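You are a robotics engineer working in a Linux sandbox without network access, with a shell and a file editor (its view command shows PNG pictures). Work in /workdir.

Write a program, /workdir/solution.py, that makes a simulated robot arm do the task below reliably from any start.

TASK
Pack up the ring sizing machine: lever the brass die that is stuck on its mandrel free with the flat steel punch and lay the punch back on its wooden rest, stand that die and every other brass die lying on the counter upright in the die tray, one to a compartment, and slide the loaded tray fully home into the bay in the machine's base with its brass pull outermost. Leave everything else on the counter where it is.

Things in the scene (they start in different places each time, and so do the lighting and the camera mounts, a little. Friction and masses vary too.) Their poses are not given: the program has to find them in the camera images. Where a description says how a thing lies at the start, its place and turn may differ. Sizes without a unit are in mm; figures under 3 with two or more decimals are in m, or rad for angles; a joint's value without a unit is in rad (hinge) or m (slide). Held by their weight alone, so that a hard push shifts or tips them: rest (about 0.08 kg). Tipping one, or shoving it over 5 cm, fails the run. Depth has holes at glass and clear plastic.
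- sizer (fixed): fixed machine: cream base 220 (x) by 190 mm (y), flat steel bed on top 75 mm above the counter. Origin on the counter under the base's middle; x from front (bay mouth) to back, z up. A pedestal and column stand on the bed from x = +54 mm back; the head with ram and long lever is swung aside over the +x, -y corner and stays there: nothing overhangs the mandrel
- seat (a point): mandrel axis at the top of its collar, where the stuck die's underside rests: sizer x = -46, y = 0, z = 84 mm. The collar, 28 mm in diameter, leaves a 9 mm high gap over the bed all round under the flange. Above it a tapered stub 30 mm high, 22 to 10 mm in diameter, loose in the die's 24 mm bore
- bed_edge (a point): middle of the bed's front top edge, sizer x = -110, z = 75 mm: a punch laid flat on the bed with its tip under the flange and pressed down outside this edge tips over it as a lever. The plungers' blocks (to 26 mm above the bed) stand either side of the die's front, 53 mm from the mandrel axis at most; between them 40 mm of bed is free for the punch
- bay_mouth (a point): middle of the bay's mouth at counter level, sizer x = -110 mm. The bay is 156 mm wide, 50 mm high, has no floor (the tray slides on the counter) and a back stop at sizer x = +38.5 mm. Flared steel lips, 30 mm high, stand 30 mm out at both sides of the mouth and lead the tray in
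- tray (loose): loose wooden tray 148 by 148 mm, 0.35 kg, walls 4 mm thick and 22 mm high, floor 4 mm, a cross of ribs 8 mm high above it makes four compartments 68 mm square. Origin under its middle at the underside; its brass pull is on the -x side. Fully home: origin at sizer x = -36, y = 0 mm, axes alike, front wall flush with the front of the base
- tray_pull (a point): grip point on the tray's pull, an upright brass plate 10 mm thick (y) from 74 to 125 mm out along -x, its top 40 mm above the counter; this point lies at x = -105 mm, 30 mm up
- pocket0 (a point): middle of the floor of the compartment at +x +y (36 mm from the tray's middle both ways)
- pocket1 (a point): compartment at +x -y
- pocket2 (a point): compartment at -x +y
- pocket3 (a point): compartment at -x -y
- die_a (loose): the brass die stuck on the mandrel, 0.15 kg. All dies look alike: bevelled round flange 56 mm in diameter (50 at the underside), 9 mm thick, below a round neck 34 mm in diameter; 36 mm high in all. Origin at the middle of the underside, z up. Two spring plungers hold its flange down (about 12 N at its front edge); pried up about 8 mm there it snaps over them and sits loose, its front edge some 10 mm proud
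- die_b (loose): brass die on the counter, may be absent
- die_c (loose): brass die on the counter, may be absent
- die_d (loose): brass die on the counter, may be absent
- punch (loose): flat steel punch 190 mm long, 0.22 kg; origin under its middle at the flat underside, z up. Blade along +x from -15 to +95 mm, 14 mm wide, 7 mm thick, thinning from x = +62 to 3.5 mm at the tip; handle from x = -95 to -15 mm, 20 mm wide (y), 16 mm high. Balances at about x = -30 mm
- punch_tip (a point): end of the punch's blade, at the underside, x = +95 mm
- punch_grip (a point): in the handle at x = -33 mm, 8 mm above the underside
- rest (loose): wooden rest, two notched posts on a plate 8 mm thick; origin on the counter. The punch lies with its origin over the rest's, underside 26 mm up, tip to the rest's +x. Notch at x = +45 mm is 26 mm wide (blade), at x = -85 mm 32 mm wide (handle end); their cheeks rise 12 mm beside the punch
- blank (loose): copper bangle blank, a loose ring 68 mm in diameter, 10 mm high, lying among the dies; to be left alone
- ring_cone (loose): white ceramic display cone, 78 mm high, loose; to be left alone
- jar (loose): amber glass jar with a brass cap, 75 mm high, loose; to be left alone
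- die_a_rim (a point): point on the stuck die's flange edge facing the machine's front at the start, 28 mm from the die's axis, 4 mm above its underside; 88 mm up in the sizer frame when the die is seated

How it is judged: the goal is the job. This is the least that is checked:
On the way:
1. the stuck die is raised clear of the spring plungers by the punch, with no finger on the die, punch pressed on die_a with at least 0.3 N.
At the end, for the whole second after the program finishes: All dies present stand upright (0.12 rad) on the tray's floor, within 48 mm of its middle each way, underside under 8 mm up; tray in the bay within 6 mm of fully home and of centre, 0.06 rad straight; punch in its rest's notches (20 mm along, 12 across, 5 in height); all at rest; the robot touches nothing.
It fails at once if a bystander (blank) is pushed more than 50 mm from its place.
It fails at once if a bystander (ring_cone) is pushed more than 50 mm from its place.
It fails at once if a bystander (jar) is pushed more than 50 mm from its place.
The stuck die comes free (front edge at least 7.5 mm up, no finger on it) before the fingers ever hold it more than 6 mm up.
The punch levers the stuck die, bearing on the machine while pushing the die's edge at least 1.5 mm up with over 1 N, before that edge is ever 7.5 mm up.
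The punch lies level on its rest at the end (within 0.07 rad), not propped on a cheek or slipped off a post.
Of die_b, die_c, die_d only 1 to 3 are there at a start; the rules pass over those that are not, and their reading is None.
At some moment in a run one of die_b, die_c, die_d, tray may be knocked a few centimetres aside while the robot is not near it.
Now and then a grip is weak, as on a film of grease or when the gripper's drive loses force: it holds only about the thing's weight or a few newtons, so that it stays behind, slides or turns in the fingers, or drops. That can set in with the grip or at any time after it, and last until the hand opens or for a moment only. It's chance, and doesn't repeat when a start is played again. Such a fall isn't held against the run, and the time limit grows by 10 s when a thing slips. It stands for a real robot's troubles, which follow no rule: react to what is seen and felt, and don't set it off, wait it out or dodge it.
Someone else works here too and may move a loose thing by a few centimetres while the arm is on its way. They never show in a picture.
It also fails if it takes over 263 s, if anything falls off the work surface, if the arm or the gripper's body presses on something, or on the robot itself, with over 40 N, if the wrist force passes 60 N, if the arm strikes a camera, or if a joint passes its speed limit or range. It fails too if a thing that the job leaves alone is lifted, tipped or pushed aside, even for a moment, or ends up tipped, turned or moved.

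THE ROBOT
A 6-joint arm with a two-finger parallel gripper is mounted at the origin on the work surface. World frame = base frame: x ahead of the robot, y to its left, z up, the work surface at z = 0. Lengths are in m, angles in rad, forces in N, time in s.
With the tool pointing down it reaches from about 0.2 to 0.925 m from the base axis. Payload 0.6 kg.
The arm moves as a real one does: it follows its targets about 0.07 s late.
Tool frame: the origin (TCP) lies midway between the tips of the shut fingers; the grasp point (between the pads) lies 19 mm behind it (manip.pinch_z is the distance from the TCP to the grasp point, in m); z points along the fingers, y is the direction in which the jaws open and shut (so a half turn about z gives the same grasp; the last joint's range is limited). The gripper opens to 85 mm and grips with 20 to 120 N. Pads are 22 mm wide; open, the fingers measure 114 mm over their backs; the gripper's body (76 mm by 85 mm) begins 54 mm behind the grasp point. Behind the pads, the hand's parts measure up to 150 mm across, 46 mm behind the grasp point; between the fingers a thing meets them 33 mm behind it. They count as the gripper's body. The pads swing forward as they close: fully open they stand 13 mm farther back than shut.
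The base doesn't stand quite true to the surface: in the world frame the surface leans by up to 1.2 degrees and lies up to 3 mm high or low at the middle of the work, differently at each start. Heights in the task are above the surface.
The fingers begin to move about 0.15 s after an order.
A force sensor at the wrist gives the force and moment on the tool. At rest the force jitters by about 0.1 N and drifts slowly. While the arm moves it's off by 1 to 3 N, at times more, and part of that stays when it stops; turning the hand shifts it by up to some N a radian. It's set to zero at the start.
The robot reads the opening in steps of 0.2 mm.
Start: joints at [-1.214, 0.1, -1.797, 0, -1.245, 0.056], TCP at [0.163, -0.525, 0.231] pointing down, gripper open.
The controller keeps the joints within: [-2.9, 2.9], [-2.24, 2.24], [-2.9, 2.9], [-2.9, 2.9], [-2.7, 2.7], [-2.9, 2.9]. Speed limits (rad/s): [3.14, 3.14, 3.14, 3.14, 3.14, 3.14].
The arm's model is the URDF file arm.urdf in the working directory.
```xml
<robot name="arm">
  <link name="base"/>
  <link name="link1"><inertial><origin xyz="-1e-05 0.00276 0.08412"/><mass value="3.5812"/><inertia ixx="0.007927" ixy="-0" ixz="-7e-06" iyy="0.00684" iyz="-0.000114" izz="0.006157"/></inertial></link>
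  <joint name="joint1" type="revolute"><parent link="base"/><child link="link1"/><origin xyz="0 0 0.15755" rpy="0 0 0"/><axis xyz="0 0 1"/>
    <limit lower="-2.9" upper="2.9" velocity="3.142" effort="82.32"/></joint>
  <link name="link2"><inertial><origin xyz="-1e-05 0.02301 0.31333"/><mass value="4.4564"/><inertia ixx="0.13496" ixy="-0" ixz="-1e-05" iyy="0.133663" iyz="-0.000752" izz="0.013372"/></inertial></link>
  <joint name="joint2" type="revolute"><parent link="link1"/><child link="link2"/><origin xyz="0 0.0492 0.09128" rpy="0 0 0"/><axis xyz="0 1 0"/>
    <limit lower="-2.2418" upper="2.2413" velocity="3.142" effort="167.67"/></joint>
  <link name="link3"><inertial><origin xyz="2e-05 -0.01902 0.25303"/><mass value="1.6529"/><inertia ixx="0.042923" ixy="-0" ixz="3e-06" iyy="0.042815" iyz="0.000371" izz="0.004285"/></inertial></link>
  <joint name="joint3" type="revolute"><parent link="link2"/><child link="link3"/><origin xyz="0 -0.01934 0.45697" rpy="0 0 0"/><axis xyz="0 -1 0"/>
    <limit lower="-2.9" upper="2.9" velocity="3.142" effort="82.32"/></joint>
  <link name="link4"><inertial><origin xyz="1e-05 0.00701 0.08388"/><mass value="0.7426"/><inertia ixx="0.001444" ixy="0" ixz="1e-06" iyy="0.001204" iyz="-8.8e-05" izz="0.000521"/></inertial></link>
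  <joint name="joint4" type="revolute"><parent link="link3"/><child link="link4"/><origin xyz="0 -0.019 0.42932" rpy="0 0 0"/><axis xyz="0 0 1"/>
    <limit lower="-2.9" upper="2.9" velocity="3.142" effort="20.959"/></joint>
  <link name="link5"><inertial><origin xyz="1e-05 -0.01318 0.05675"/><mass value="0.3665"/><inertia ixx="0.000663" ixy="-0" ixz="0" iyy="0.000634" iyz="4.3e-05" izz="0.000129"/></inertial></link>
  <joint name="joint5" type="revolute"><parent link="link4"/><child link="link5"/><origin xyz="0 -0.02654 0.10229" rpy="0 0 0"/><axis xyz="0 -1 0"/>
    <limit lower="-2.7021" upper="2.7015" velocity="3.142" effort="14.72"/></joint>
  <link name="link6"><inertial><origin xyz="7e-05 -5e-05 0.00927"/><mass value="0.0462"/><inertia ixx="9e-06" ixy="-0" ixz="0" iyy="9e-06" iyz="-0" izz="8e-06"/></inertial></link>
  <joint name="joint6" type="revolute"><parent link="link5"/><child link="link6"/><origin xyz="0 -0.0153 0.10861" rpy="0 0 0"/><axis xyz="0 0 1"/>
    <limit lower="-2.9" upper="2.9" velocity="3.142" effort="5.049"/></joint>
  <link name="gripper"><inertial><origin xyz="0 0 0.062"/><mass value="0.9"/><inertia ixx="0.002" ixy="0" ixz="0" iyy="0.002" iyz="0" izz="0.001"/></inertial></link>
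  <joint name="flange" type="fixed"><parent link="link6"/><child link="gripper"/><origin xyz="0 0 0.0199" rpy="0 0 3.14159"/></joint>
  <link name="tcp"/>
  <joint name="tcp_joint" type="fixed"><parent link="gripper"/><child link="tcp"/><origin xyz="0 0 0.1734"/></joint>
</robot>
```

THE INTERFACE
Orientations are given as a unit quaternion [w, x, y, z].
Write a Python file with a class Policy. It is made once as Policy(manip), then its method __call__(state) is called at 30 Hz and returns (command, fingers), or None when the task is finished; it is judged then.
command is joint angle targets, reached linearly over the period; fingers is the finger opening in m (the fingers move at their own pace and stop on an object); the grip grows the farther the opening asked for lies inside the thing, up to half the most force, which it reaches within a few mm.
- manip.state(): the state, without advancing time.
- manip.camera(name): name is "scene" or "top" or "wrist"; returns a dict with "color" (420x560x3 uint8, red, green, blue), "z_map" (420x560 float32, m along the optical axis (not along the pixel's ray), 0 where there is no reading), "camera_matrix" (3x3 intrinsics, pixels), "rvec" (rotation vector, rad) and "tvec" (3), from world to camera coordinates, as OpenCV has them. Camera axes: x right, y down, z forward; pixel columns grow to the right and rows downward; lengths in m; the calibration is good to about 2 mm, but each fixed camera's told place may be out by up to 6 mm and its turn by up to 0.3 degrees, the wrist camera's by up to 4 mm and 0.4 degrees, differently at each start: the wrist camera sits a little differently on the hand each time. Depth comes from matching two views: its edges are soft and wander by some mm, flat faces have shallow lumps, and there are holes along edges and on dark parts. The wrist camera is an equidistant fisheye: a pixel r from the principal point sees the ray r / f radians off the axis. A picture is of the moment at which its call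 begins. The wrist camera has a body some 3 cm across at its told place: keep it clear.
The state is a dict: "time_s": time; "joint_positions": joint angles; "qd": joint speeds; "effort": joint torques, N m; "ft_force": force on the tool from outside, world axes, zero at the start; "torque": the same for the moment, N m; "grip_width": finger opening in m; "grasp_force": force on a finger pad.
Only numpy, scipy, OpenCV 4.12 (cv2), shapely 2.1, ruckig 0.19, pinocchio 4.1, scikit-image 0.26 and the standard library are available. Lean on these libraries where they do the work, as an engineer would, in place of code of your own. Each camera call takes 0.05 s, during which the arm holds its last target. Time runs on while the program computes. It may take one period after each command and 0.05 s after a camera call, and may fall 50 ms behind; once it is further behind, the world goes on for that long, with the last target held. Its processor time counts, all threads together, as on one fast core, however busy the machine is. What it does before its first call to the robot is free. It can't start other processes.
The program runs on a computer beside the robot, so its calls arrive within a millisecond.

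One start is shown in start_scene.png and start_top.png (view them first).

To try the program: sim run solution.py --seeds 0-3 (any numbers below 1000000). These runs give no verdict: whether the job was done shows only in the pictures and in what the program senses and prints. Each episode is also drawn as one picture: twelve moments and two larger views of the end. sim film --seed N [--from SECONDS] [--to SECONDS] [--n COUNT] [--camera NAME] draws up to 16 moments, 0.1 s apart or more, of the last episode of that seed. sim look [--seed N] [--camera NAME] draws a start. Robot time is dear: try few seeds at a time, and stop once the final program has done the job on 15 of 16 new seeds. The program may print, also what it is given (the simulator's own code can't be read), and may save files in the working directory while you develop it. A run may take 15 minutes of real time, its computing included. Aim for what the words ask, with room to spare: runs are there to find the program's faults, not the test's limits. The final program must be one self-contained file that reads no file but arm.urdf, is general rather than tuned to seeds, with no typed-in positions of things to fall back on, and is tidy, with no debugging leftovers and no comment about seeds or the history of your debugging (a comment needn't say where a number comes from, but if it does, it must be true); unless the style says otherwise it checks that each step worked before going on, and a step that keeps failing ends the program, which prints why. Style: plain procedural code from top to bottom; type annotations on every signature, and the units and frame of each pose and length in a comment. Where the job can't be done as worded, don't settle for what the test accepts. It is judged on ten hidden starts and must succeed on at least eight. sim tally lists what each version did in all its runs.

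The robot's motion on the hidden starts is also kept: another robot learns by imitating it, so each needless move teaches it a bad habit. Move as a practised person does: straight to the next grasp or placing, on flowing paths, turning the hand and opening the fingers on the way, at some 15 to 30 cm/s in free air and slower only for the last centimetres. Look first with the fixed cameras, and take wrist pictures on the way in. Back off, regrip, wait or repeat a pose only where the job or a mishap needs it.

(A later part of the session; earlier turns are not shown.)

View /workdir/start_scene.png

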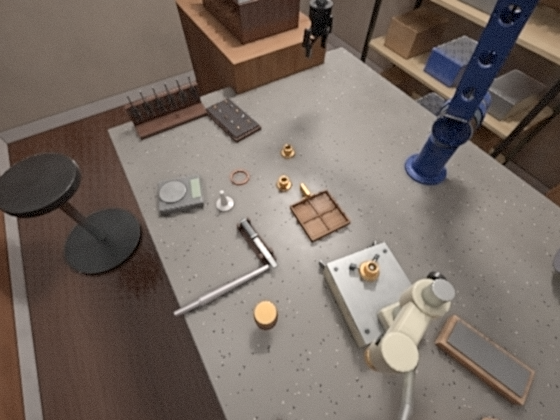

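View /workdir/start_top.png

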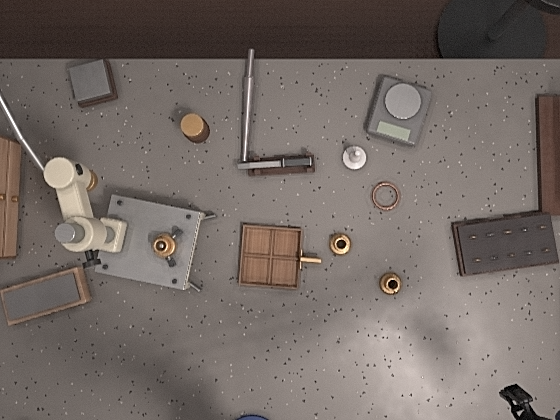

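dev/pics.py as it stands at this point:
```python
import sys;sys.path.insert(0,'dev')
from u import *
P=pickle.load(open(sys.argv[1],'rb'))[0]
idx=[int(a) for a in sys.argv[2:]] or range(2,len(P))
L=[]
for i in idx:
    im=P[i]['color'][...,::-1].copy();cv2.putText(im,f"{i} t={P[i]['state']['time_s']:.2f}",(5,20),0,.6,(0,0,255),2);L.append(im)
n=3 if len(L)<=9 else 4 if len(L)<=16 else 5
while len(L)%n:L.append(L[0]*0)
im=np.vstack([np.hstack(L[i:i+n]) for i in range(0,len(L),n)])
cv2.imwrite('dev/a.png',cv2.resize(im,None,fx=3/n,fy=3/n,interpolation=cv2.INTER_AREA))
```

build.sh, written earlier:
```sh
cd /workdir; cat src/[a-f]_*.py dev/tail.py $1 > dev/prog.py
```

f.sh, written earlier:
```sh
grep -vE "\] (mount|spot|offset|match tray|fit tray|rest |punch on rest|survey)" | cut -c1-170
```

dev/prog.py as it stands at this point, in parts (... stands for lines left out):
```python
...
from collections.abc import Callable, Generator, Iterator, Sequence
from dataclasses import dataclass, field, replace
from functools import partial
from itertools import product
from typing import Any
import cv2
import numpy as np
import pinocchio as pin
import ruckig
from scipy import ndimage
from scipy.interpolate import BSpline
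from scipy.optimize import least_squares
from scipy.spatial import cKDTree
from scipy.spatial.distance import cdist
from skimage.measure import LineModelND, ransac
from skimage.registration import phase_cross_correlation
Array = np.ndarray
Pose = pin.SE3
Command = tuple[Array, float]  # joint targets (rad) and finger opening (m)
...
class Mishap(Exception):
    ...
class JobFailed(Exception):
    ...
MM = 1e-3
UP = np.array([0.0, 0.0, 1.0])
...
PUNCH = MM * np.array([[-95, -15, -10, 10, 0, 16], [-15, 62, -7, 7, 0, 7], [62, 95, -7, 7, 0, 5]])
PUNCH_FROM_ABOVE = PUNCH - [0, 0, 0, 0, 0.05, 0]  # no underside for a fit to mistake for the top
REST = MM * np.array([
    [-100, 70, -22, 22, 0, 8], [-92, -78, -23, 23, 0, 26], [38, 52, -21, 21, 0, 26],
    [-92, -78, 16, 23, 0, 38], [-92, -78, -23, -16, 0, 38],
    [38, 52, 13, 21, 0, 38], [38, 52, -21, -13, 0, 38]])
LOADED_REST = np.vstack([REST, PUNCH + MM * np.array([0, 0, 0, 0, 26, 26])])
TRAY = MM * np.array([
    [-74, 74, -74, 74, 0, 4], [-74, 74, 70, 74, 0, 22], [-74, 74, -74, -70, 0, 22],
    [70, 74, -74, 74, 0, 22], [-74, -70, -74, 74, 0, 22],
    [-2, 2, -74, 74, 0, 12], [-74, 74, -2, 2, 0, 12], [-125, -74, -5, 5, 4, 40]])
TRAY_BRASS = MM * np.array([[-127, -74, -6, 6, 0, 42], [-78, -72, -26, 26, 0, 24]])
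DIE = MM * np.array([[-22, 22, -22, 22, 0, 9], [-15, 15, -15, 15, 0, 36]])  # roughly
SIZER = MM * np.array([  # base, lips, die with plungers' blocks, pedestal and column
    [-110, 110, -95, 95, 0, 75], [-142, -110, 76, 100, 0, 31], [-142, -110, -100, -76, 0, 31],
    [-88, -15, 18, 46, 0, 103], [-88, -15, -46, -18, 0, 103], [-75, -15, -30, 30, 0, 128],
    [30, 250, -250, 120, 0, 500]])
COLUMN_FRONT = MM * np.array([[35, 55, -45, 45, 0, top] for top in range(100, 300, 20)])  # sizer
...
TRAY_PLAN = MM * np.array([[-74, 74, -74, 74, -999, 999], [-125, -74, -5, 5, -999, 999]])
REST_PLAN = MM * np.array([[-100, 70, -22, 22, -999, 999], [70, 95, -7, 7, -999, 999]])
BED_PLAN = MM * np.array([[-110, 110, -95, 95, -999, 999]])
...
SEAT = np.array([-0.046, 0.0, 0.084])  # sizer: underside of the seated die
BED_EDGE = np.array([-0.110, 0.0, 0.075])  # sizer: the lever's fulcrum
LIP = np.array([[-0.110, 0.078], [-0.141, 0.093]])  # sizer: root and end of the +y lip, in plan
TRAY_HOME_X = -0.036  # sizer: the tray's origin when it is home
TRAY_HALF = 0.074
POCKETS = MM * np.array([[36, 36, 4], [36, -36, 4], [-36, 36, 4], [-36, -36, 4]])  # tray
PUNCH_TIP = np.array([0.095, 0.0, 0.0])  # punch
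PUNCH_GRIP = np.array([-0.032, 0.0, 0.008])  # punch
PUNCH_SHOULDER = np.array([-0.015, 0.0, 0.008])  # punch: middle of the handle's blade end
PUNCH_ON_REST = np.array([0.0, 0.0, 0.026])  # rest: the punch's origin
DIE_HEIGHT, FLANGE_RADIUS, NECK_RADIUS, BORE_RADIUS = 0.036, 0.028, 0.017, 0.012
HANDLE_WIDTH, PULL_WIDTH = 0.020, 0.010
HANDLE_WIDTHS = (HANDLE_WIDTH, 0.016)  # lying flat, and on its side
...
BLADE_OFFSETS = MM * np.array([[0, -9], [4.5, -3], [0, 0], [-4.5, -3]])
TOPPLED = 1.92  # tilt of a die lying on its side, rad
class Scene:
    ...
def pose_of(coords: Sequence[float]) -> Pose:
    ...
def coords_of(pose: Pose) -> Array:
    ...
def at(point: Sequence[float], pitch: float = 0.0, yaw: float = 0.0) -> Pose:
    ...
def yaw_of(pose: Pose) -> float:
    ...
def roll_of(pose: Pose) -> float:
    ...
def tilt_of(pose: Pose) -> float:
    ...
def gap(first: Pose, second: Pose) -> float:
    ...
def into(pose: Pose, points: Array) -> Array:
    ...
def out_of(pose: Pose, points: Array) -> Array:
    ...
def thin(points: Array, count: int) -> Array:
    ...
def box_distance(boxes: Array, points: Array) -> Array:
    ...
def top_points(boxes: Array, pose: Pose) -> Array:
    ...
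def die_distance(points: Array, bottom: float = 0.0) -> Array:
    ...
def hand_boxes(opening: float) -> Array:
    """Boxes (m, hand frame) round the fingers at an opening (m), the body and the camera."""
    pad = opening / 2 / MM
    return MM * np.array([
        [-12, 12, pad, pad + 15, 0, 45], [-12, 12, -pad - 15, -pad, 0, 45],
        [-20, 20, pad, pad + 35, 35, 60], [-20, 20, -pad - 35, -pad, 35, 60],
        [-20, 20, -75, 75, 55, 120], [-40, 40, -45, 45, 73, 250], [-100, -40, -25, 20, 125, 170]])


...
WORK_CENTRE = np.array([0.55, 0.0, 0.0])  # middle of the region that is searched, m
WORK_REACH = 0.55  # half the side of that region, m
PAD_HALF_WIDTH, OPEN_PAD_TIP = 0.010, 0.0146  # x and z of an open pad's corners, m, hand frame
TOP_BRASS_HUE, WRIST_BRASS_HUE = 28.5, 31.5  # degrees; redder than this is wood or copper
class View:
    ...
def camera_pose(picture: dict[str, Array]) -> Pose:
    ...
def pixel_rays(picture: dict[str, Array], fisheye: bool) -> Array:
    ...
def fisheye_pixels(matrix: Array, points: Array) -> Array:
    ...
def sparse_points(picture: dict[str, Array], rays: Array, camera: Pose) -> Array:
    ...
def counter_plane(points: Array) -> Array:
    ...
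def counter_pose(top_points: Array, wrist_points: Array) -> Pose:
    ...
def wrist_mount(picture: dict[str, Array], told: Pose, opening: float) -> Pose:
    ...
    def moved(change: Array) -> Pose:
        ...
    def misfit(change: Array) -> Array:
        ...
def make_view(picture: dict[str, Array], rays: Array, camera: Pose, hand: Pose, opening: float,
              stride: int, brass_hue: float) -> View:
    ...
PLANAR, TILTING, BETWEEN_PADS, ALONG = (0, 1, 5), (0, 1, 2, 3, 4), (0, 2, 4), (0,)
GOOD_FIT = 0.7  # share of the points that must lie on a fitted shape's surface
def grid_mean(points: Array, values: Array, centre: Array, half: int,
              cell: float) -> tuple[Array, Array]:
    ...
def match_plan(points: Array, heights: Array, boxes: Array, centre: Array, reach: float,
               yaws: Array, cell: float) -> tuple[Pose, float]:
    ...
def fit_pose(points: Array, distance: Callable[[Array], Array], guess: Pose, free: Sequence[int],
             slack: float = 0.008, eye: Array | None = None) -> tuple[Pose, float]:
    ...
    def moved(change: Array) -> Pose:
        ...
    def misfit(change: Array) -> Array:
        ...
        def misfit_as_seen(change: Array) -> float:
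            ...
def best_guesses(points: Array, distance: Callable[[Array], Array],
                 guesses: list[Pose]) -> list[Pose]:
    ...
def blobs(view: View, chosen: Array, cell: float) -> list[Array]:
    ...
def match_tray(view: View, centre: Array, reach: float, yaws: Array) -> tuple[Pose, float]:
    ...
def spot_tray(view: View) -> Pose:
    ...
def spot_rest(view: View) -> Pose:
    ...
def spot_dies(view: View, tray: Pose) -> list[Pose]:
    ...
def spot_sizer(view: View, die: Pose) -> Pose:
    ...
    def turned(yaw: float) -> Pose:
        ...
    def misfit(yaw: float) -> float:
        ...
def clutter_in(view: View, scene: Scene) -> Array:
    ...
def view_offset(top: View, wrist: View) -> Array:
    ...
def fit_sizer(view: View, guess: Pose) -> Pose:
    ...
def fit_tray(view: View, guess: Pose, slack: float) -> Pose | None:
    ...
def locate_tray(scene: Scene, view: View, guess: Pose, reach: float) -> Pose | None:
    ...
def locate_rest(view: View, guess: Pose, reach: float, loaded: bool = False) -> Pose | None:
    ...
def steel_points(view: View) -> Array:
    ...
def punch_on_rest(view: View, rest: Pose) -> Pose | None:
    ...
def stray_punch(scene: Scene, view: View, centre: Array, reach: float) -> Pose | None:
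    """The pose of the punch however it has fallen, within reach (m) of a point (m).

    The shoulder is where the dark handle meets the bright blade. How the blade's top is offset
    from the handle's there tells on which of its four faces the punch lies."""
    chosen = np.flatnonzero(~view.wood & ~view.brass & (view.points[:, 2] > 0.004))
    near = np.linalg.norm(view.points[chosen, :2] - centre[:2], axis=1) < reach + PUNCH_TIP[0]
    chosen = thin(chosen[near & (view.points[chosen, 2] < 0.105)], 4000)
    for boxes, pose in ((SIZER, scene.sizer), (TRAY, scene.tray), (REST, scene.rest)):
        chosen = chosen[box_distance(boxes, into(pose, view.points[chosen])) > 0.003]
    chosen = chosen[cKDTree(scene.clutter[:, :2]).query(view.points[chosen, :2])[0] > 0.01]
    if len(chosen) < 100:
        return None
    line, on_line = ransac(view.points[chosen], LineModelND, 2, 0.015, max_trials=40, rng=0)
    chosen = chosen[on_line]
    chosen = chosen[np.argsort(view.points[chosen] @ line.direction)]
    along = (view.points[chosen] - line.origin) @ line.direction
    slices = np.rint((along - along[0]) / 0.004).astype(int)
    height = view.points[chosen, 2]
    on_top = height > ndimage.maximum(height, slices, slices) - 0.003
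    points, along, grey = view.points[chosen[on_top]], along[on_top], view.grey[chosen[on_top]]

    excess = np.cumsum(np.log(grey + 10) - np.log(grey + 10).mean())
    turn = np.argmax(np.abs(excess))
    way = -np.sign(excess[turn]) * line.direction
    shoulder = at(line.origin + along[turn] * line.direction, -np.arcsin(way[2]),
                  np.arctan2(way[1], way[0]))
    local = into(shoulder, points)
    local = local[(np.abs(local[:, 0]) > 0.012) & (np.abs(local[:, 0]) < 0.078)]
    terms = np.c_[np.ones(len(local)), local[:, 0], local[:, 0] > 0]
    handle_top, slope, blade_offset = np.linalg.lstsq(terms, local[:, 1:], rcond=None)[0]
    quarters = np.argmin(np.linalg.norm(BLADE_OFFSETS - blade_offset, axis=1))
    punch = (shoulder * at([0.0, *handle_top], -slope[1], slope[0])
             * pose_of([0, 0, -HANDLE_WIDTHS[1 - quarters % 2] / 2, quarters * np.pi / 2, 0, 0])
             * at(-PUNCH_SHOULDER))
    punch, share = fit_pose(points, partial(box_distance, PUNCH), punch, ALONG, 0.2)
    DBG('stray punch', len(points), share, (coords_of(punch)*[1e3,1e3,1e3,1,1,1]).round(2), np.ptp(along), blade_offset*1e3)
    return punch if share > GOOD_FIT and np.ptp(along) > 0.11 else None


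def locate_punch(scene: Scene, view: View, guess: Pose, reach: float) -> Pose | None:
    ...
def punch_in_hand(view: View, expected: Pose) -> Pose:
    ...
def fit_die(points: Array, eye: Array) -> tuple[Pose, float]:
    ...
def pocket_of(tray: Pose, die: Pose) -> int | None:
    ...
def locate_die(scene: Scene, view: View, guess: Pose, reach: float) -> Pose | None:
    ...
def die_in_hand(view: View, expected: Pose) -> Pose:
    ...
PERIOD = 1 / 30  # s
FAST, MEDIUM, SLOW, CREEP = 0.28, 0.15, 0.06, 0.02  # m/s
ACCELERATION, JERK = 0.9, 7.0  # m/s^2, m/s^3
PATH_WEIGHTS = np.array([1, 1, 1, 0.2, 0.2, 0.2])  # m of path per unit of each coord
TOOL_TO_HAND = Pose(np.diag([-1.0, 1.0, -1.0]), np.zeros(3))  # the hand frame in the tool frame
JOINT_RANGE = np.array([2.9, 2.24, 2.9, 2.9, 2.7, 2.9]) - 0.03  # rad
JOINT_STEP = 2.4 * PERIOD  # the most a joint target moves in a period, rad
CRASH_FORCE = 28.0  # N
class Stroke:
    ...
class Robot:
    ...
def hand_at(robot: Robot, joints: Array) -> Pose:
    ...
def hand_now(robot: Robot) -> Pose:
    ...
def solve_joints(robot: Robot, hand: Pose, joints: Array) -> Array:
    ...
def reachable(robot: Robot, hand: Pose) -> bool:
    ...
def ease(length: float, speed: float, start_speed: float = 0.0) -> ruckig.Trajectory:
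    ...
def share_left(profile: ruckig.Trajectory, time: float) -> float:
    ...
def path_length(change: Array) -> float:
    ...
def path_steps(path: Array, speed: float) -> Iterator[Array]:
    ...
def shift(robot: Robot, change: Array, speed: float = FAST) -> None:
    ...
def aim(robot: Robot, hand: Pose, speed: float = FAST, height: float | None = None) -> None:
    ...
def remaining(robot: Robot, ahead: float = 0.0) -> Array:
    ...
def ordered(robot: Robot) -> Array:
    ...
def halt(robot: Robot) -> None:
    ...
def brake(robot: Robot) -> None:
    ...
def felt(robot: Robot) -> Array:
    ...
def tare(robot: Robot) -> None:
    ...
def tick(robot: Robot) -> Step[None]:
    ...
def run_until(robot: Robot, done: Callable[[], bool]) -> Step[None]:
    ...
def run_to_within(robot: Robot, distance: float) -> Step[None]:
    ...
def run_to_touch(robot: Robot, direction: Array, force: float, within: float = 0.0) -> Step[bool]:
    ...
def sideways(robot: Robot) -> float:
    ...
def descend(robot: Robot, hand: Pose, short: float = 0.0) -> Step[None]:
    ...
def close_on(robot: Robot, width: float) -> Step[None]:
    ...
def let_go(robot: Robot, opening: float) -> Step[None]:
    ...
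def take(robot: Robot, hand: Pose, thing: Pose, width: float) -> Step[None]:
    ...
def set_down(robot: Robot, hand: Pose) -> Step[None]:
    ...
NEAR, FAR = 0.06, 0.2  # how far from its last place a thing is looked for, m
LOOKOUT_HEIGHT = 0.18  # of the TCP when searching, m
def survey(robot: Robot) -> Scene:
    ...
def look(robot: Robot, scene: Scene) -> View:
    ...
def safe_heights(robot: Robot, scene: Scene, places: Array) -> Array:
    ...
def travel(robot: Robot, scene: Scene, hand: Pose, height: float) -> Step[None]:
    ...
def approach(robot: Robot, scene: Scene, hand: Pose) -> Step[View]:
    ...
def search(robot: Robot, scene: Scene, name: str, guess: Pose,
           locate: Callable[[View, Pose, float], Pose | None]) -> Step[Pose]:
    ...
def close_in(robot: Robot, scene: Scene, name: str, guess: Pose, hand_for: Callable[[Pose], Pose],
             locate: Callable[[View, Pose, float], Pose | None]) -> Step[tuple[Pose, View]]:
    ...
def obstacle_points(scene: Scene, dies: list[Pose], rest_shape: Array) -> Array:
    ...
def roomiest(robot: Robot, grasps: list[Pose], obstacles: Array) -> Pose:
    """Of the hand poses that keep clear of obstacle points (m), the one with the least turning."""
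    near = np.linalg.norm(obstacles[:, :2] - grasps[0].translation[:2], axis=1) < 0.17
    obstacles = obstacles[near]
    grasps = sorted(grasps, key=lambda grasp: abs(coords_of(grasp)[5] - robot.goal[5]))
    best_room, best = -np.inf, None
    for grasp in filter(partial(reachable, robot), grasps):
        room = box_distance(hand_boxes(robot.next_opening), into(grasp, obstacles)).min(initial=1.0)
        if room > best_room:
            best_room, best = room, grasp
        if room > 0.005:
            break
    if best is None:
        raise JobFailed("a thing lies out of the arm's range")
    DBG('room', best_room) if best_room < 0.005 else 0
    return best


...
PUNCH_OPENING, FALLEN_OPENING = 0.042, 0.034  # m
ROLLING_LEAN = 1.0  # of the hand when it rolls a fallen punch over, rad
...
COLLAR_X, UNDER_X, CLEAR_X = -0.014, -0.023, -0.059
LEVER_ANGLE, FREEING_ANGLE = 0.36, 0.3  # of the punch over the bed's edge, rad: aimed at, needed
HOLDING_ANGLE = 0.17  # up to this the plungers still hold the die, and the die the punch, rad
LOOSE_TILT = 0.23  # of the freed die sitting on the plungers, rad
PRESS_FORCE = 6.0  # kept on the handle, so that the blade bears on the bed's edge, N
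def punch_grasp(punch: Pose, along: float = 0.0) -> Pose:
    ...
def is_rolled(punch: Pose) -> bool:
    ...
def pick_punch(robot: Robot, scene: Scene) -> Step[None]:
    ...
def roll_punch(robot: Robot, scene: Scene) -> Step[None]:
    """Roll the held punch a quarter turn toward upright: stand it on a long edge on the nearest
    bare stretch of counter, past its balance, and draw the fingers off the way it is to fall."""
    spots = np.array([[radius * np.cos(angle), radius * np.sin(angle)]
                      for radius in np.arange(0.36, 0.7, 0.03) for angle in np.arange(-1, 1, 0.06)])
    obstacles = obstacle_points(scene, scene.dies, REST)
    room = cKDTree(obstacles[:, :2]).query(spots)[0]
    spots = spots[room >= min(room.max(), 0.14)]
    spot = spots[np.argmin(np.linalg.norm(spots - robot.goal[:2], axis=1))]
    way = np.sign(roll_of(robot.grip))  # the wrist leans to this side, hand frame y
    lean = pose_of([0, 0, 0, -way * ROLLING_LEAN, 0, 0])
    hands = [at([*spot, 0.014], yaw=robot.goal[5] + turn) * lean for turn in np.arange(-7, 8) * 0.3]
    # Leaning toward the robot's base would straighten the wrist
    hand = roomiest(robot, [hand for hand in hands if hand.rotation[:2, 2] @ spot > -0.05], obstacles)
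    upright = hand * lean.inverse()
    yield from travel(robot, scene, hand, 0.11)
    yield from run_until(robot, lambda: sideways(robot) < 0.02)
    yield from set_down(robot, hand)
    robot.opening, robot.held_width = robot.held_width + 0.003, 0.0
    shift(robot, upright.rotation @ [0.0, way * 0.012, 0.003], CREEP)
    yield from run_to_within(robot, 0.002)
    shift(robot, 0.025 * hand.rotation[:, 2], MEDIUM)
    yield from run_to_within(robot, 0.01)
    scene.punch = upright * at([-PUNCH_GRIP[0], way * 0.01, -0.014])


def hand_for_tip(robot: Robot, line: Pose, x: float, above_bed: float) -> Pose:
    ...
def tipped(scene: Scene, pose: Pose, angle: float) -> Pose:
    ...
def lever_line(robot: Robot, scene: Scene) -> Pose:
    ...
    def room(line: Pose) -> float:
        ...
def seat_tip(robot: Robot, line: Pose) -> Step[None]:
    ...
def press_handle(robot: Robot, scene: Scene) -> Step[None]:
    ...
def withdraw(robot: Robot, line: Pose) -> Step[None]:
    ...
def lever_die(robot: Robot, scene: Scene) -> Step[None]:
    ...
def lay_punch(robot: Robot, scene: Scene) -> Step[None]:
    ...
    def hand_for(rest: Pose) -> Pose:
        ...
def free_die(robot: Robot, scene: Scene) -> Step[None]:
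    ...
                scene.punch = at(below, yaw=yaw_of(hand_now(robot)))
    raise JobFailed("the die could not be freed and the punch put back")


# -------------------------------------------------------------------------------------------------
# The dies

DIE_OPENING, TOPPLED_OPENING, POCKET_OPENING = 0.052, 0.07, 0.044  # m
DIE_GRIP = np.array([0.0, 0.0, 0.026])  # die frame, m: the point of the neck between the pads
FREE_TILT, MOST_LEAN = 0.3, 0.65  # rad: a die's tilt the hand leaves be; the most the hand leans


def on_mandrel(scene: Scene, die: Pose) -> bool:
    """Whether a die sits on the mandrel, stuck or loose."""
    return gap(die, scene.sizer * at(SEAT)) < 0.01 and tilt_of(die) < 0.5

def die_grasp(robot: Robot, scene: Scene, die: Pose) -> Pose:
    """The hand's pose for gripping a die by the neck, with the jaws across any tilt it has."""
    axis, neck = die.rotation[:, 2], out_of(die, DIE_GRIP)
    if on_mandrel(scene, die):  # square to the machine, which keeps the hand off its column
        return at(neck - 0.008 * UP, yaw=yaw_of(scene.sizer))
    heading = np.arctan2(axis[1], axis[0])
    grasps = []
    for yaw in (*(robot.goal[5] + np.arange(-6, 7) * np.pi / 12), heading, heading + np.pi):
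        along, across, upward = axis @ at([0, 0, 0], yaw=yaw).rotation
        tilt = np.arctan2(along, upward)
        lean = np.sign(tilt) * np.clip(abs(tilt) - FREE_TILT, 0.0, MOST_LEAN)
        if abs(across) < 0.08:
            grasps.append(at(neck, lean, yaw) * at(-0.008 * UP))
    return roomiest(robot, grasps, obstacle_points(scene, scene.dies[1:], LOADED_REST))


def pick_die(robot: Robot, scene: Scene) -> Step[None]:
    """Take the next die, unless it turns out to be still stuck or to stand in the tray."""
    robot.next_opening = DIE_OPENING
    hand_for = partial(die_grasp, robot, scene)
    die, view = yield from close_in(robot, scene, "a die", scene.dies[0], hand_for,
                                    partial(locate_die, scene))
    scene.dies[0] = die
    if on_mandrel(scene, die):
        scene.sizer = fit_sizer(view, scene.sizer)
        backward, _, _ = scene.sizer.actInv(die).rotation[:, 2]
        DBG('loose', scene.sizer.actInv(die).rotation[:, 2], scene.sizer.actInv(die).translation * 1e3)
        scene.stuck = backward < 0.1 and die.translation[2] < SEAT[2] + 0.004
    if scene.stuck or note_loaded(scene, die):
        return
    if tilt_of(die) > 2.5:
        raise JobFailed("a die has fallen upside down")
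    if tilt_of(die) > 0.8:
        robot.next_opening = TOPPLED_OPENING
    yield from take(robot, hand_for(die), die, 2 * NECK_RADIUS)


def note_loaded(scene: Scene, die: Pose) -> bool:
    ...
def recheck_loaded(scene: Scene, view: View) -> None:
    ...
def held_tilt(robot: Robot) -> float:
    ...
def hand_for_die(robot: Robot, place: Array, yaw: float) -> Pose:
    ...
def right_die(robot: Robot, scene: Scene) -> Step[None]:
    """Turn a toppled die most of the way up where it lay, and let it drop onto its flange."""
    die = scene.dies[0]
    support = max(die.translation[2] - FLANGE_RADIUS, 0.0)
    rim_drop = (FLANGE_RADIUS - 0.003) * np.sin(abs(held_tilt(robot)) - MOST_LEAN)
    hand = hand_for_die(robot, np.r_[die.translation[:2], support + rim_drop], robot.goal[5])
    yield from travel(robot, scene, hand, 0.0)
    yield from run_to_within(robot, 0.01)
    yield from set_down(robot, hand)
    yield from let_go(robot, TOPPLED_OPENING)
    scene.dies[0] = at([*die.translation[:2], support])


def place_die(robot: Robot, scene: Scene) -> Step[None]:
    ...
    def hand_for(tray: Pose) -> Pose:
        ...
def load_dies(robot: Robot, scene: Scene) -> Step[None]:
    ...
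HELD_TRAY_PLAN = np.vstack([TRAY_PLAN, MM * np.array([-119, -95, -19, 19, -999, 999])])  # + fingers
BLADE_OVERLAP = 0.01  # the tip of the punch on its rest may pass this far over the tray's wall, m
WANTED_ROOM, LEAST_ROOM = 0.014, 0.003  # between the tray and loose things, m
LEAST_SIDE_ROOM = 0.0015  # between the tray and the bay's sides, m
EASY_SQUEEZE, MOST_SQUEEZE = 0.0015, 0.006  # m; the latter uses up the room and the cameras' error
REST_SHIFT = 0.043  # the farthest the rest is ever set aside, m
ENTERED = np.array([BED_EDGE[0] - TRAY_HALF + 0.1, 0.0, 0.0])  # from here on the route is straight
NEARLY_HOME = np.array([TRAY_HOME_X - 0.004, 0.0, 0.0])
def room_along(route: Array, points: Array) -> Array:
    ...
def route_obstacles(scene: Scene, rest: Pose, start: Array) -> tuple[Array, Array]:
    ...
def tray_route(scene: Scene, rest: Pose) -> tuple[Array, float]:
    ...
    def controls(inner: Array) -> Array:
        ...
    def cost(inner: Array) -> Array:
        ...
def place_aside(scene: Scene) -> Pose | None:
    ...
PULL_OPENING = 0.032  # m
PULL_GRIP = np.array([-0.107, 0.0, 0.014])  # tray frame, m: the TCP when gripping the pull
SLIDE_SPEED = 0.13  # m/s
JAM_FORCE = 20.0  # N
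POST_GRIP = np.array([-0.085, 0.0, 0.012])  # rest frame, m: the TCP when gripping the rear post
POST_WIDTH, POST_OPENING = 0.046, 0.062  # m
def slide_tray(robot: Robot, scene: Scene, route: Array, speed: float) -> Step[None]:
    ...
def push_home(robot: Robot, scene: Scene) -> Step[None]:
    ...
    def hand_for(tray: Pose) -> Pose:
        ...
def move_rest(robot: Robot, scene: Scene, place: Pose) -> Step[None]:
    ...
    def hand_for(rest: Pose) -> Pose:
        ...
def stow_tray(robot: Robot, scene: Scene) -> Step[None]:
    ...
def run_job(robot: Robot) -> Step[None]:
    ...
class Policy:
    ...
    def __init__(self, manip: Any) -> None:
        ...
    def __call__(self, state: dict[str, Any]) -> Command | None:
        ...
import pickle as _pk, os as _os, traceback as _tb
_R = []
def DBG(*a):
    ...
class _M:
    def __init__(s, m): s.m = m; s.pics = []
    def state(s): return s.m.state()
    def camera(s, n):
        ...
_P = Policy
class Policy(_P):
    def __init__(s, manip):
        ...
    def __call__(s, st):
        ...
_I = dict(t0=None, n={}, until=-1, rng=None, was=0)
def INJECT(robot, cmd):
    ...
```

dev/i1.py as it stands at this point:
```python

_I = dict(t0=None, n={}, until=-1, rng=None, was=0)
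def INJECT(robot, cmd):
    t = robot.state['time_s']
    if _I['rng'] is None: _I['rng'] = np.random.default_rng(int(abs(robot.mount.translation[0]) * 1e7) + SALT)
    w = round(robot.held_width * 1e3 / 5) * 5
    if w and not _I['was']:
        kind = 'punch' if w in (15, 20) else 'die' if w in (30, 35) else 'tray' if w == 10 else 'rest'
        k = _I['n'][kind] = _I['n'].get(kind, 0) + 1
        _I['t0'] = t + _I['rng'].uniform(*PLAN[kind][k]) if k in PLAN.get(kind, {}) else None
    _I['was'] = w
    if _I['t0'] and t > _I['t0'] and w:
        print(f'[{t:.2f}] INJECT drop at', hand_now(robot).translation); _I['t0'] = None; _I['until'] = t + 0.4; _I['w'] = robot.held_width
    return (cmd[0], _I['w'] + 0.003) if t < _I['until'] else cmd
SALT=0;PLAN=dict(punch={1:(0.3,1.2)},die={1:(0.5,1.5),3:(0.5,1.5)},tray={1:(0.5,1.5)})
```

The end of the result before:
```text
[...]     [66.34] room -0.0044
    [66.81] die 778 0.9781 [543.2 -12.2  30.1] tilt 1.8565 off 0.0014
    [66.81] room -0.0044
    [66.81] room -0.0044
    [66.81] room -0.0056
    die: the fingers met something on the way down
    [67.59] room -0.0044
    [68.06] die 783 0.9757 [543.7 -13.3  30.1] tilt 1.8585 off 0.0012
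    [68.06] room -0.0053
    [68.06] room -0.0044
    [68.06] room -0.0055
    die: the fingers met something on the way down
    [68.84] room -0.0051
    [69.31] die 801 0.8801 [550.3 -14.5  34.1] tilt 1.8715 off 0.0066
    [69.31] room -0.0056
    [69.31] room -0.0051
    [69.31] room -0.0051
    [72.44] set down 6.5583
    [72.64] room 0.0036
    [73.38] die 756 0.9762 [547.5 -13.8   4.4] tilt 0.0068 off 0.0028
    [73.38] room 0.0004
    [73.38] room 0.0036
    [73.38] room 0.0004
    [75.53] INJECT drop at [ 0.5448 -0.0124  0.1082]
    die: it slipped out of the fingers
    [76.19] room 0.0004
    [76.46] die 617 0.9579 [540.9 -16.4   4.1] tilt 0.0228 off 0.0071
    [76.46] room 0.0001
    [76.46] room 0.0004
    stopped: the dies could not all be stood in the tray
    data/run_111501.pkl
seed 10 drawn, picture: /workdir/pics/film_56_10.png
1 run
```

```bash
cd /workdir && python - <<'E'
import pickle
P=pickle.load(open('data/run_111501.pkl','rb'))[0]
print([(i,round(p['state']['time_s'],1)) for i,p in enumerate(P)])
E
python dev/pics.py data/run_111501.pkl 8 9 16 17 18 28; cp data/run_111501.pkl data/topple.pkl
```

View /workdir/dev/a.png

```text
[(0, 0.0), (1, 0.1), (2, 3.5), (3, 5.8), (4, 5.9), (5, 6.8), (6, 12.7), (7, 13.1), (8, 19.0), (9, 24.4), (10, 30.0), (11, 33.5), (12, 36.9), (13, 39.0), (14, 40.1), (15, 42.1), (16, 44.9), (17, 45.8), (18, 47.0), (19, 50.7), (20, 55.5), (21, 57.1), (22, 59.2), (23, 60.8), (24, 61.9), (25, 65.6), (26, 66.8), (27, 68.1), (28, 69.3), (29, 73.4), (30, 76.5)]
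```

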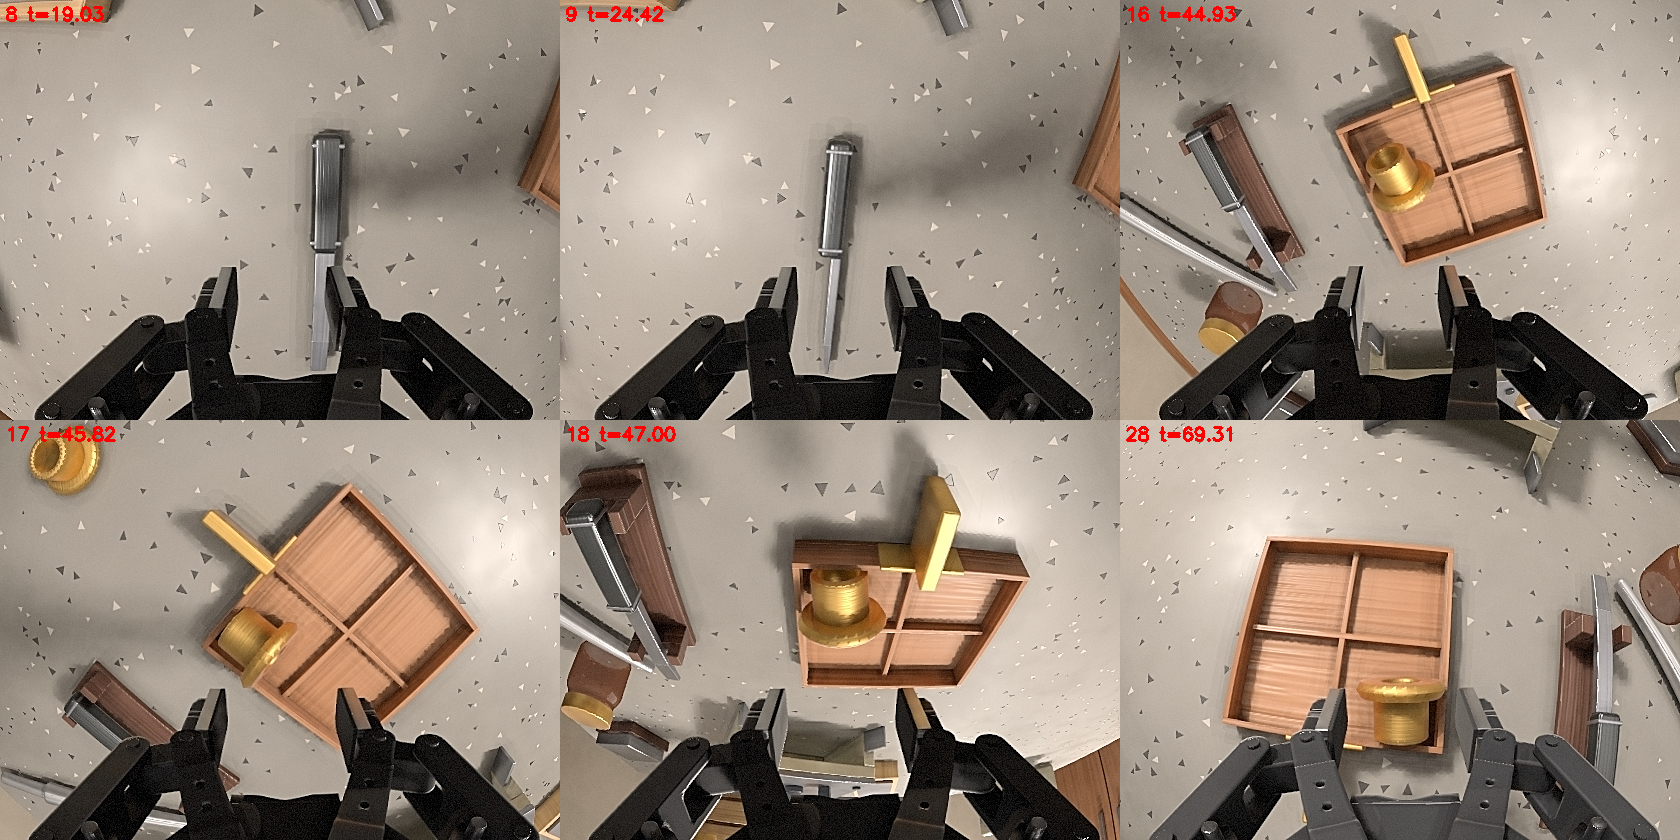

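```bash
cd /workdir && python - <<'E'
exec(open('dev/ed.py').read())
sub('e','''    robot.opening, robot.held_width = robot.held_width + 0.003, 0.0
    shift(robot, upright.rotation @ [0.0, way * 0.012, 0.003], CREEP)
    yield from run_to_within(robot, 0.002)
    shift(robot, 0.025 * hand.rotation[:, 2], MEDIUM)
    yield from run_to_within(robot, 0.01)
''','''    shift(robot, upright.rotation @ [0.0, way * 0.06, 0.005], MEDIUM)
    yield from run_to_within(robot, 0.057)
    yield from let_go(robot, robot.held_width + 0.004)
    yield from run_to_within(robot, 0.01)
''')
sub('e','way * 0.01, -0.014]','way * 0.03, -0.014]')
sub('e','''bare stretch of counter, past its balance, and draw the fingers off the way it is to fall."""''','''bare stretch of counter, past its balance, and let go while moving the way it is to fall."""''')
sub('c','np.linalg.norm(BLADE_OFFSETS - blade_offset, axis=1)','np.linalg.norm((BLADE_OFFSETS - blade_offset) * [0.4, 1], axis=1)')
sub('a','''        [-12, 12, pad, pad + 15, 0, 45], [-12, 12, -pad - 15, -pad, 0, 45],
''','''        [-12, 12, pad, pad + 9, 0, 20], [-12, 12, -pad - 9, -pad, 0, 20],
        [-12, 12, pad, pad + 15, 15, 45], [-12, 12, -pad - 15, -pad, 15, 45],
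''')
sub('d','if room > best_room:','if room > best_room + 0.0015 or room > 0.005:')
sub('e','DIE_OPENING, TOPPLED_OPENING, POCKET_OPENING = 0.052, 0.07, 0.044','DIE_OPENING, POCKET_OPENING = 0.052, 0.044')
sub('e','let_go(robot, TOPPLED_OPENING)','let_go(robot, DIE_OPENING)')
sub('e','''    if tilt_of(die) > 0.8:
        robot.next_opening = TOPPLED_OPENING
''','')
sub('e','''    if scene.stuck or note_loaded''','''    elif box_distance(TRAY_PLAN, into(scene.tray, die.translation[None]))[0] < FLANGE_RADIUS:
        scene.tray = locate_tray(scene, view, scene.tray, NEAR) or scene.tray
        robot.next_opening = POCKET_OPENING
    if scene.stuck or note_loaded''')
sub('e','''        if abs(across) < 0.08:
            grasps.append(at(neck, lean, yaw) * at(-0.008 * UP))
''','''        if abs(across) < 0.08:
            grasps += [at(neck, lean, yaw) * at([0.0, aside, -beyond])
                       for aside, beyond in (TOPPLED_GRIPS if abs(tilt) > 0.8 else [(0.0, 0.008)])]
''')
sub('e','''FREE_TILT, MOST_LEAN''' + ''' = ''','''# A toppled die may lie against a wall: the TCP's [sideways, onward] offsets from DIE_GRIP, m
TOPPLED_GRIPS = MM * np.array([[0, 8], [0, 4], [3.5, 4], [-3.5, 4]])
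FREE_TILT, MOST_LEAN = ''')
E
cat > dev/t13.py <<'E'
exec(open('dev/rp.py').read())
r,sc,V,P,log=load('data/topple.pkl')
v=V(17);d=locate_die(sc,v,at([.54,0,0]),NEAR);sc.tray=locate_tray(sc,v,sc.tray,NEAR);sc.dies[0]=d
print(into(sc.tray,d.translation),into(sc.tray,out_of(d,DIE_GRIP)))
r.next_opening=POCKET_OPENING;r.goal=coords_of(v.hand);r.joints=P[17]['state']['joint_positions']
h=T(die_grasp,r,sc,d);print(into(h,out_of(d,DIE_GRIP)),coords_of(h))
E
python dev/t13.py | tail -5
(cat dev/inj.py; echo "SALT=0;PLAN=dict(punch={1:(0.3,1.2)},die={1:(0.5,1.5),3:(0.5,1.5)},tray={1:(0.5,1.5)})") > dev/i1.py; sh dev/build.sh dev/i1.py; sim run dev/prog.py --seeds 10,13 | tee dev/last.txt | sh dev/f.sh | grep -v room
```

```text
     fit tray 0.9309 [ 2.3 -2.1] -0.0357
[-0.0329 -0.044   0.03  ] [-0.0578 -0.0463  0.0228]
     room -0.0037
die_grasp 16ms
[-0.    -0.     0.008] [ 0.5479 -0.0262  0.0164 -0.     -0.65    1.8171]
seed 10: ran (53.5 s, 0.33 s of it while the program computed)
  peaks (forces smoothed over 0.04 s; joint_speed as a share of its limit): {'wrist_N': 9.18, 'joint_speed': 0.73}; upsets: ['die_c knocked at 15.7 s']
  printed:
    [5.02] INJECT drop at [0.6425 0.0195 0.0859]
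    [5.62] punch in hand 0.0 0 [  -4.7   26.5 -840. ]
    punch: the punch is not to be seen between the fingers
    punch: it slipped out of the fingers
    [5.70] stray punch 923 1.0 [596.67 104.08  15.56   3.14  -0.     1.84] 0.1581 [0.7234 0.0926]
    [6.52] stray punch 1123 0.9947 [596.22 106.13  15.93  -3.14  -0.     1.87] 0.2013 [-0.6636 -0.1639]
    the punch lies on its side or back; rolling it over
    [10.50] set down 1.6838
    [12.13] stray punch 1157 0.9922 [307.87 259.24  15.86   3.14   0.     1.54] 0.2064 [ 0.278  -0.1109]
    [12.52] stray punch 1259 0.9984 [307.25 259.7   16.03  -3.14  -0.     1.54] 0.1841 [-0.2885 -0.1522]
    the punch lies on its side or back; rolling it over
    [15.93] set down 1.6433
    [17.57] stray punch 1145 0.993 [308.2  258.95  15.97   3.14   0.     1.5 ] 0.2032 [ 1.0897 -0.1605]
    [17.95] stray punch 1245 0.9984 [307.28 258.37  15.83   3.14   0.     1.51] 0.1894 [0.1511 0.0733]
    the punch lies on its side or back; rolling it over
    [23.73] set down 1.7898
    [25.37] stray punch 1160 0.994 [322.1  228.94  15.86  -3.14   0.     5.72] 0.1992 [-0.0518  0.014 ]
    [25.75] stray punch 1253 0.9968 [321.82 228.59  15.77   3.14   0.     5.71] 0.1912 [0.5835 0.1271]
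    the punch lies on its side or back; rolling it over
    [29.17] set down 1.7864
    [30.80] stray punch 1167 0.9949 [319.86 230.73  15.95  -3.14  -0.     5.73] 0.2003 [-0.1257 -0.1293]
    [31.18] stray punch 1266 1.0 [320.32 230.6   15.94  -3.14  -0.     5.73] 0.1876 [-0.1335  0.0197]
    the punch lies on its side or back; rolling it over
    [35.37] set down 1.8005
    [37.00] stray punch 1206 0.9917 [239.17 221.85  15.98   3.14  -0.     3.89] 0.2031 [ 0.4248 -0.2473]
    [37.38] stray punch 1314 0.9985 [239.48 222.    16.15   3.14  -0.     3.89] 0.1895 [ 0.4447 -0.3374]
    the punch lies on its side or back; rolling it over
    [40.80] set down 1.541
    [42.43] stray punch 1169 0.9923 [260.59 203.03  16.22  -3.14  -0.01   3.91] 0.2038 [-0.1481 -0.5183]
    [42.82] stray punch 1311 0.997 [260.34 202.75  15.88  -3.14   0.     3.91] 0.1941 [-0.3709  0.0696]
    the punch lies on its side or back; rolling it over
    [46.23] set down 1.8007
    [47.87] stray punch 1205 0.995 [239.73 223.02  15.78   3.14   0.     3.88] 0.1965 [0.1691 0.0532]
    [48.25] stray punch 1341 0.9985 [239.79 222.81  15.79   3.14   0.     3.88] 0.1897 [0.1765 0.2284]
    the punch lies on its side or back; rolling it over
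    [51.70] set down 1.4155
    stopped: the die could not be freed and the punch put back
    data/run_111501.pkl
seed 13: ran (42.08 s, 0.29 s of it while the program computed)
  peaks (forces smoothed over 0.04 s; joint_speed as a share of its limit): {'wrist_N': 9.41, 'joint_speed': 0.73}; upsets: ['tray was moved 32 mm at 2.3 s']
  printed:
    [5.08] INJECT drop at [ 0.5791 -0.0363  0.085 ]
    [5.31] punch in hand 0.9965 1709 [  2.2 -18.3 -33.4]
    punch: it slipped out of the fingers
    [5.89] stray punch 861 1.0 [512.98 -31.43  24.91   1.57  -0.11   1.33] 0.1512 [ 4.6682 -3.891 ]
    [6.51] stray punch 741 0.9933 [513.49 -30.58  24.34   1.57  -0.1    1.32] 0.2018 [ 3.6864 -3.0724]
    the punch lies on its side or back; rolling it over
    [10.49] set down -0.982
    [12.16] stray punch 1196 0.9992 [ 276.05 -167.31   -0.19   -0.      0.      2.54] 0.1883 [ 0.478  -9.1392]
    [14.84] punch in hand 1.0 1798 [ 0.5 -0.   2.3]
    [16.02] collar True [-13.4128   0.1465   1.8612]
    [16.46] bed False [-13.8832   0.1121  -2.5871]
    [18.36] punch in hand 0.9977 1753 [  1.1   0.2 -89.2]
    [18.36] levered 0.4474 -19.5716 [-0.1373 -0.4348  0.805 ]
    [20.38] punch in hand 1.0 1803 [-1.4  1.  10.6]
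    [21.36] set down 0.5973
    [23.24] die 1085 0.9484 [537.8 176.7  87.7] tilt 0.2415 off 0.0011
    [23.24] sizer 257 0.7977 [-1.8 -0.8] -0.002
    [23.24] loose [ 0.2384 -0.0192  0.971 ] [-44.8494  -0.1082  87.6925]
    [24.82] INJECT drop at [0.5412 0.1749 0.159 ]
    die: it slipped out of the fingers
    searching for a die
    [27.04] die 339 0.9882 [ 503.1 -103.7    4. ] tilt 0.0028 off 0.1295
    [28.06] die 686 0.9519 [ 504.5 -102.7    4. ] tilt 0.0154 off 0.0017
    [28.81] die 963 0.9585 [ 570.1 -203.2    0.2] tilt 0.0057 off 0.001
    [30.79] die in hand 0.9831 1652 [ 0.2  0.9 -6.9]
    [31.77] set down 0.7644
    [31.98] die 1548 0.9767 [565.7 -70.4   4.1] tilt 0.0021 off 0.0007
    [31.98] die 684 0.9488 [ 503.8 -102.2    4.2] tilt 0.0165 off 0.0033
    [31.98] route [-0.2757 -0.02    0.6352] sides 0.0038 loose 1.0 squeeze 0.0
    [33.98] route [-0.2759 -0.0209  0.6336] sides 0.0038 loose 0.0482 squeeze 0.0
    [34.61] INJECT drop at [ 0.5322 -0.1379  0.0145]
    tray: it turned in the fingers
    [35.21] route [-0.2445 -0.0081  0.2451] sides 0.0038 loose 1.0 squeeze 0.0
    [36.99] route [-0.246  -0.0075  0.2478] sides 0.0038 loose 1.0 squeeze 0.0
    [39.86] home False [-7.5408  0.7668 -0.6523] [-33.4346   0.2141   0.261 ]
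    [40.06] tray error 1.4086
    done: 2 dies are in the tray and the tray is home
    data/run_74434.pkl
seed 10 drawn, picture: /workdir/pics/film_58_10.png
seed 13 drawn, picture: /workdir/pics/film_58_13.png
2 run
```

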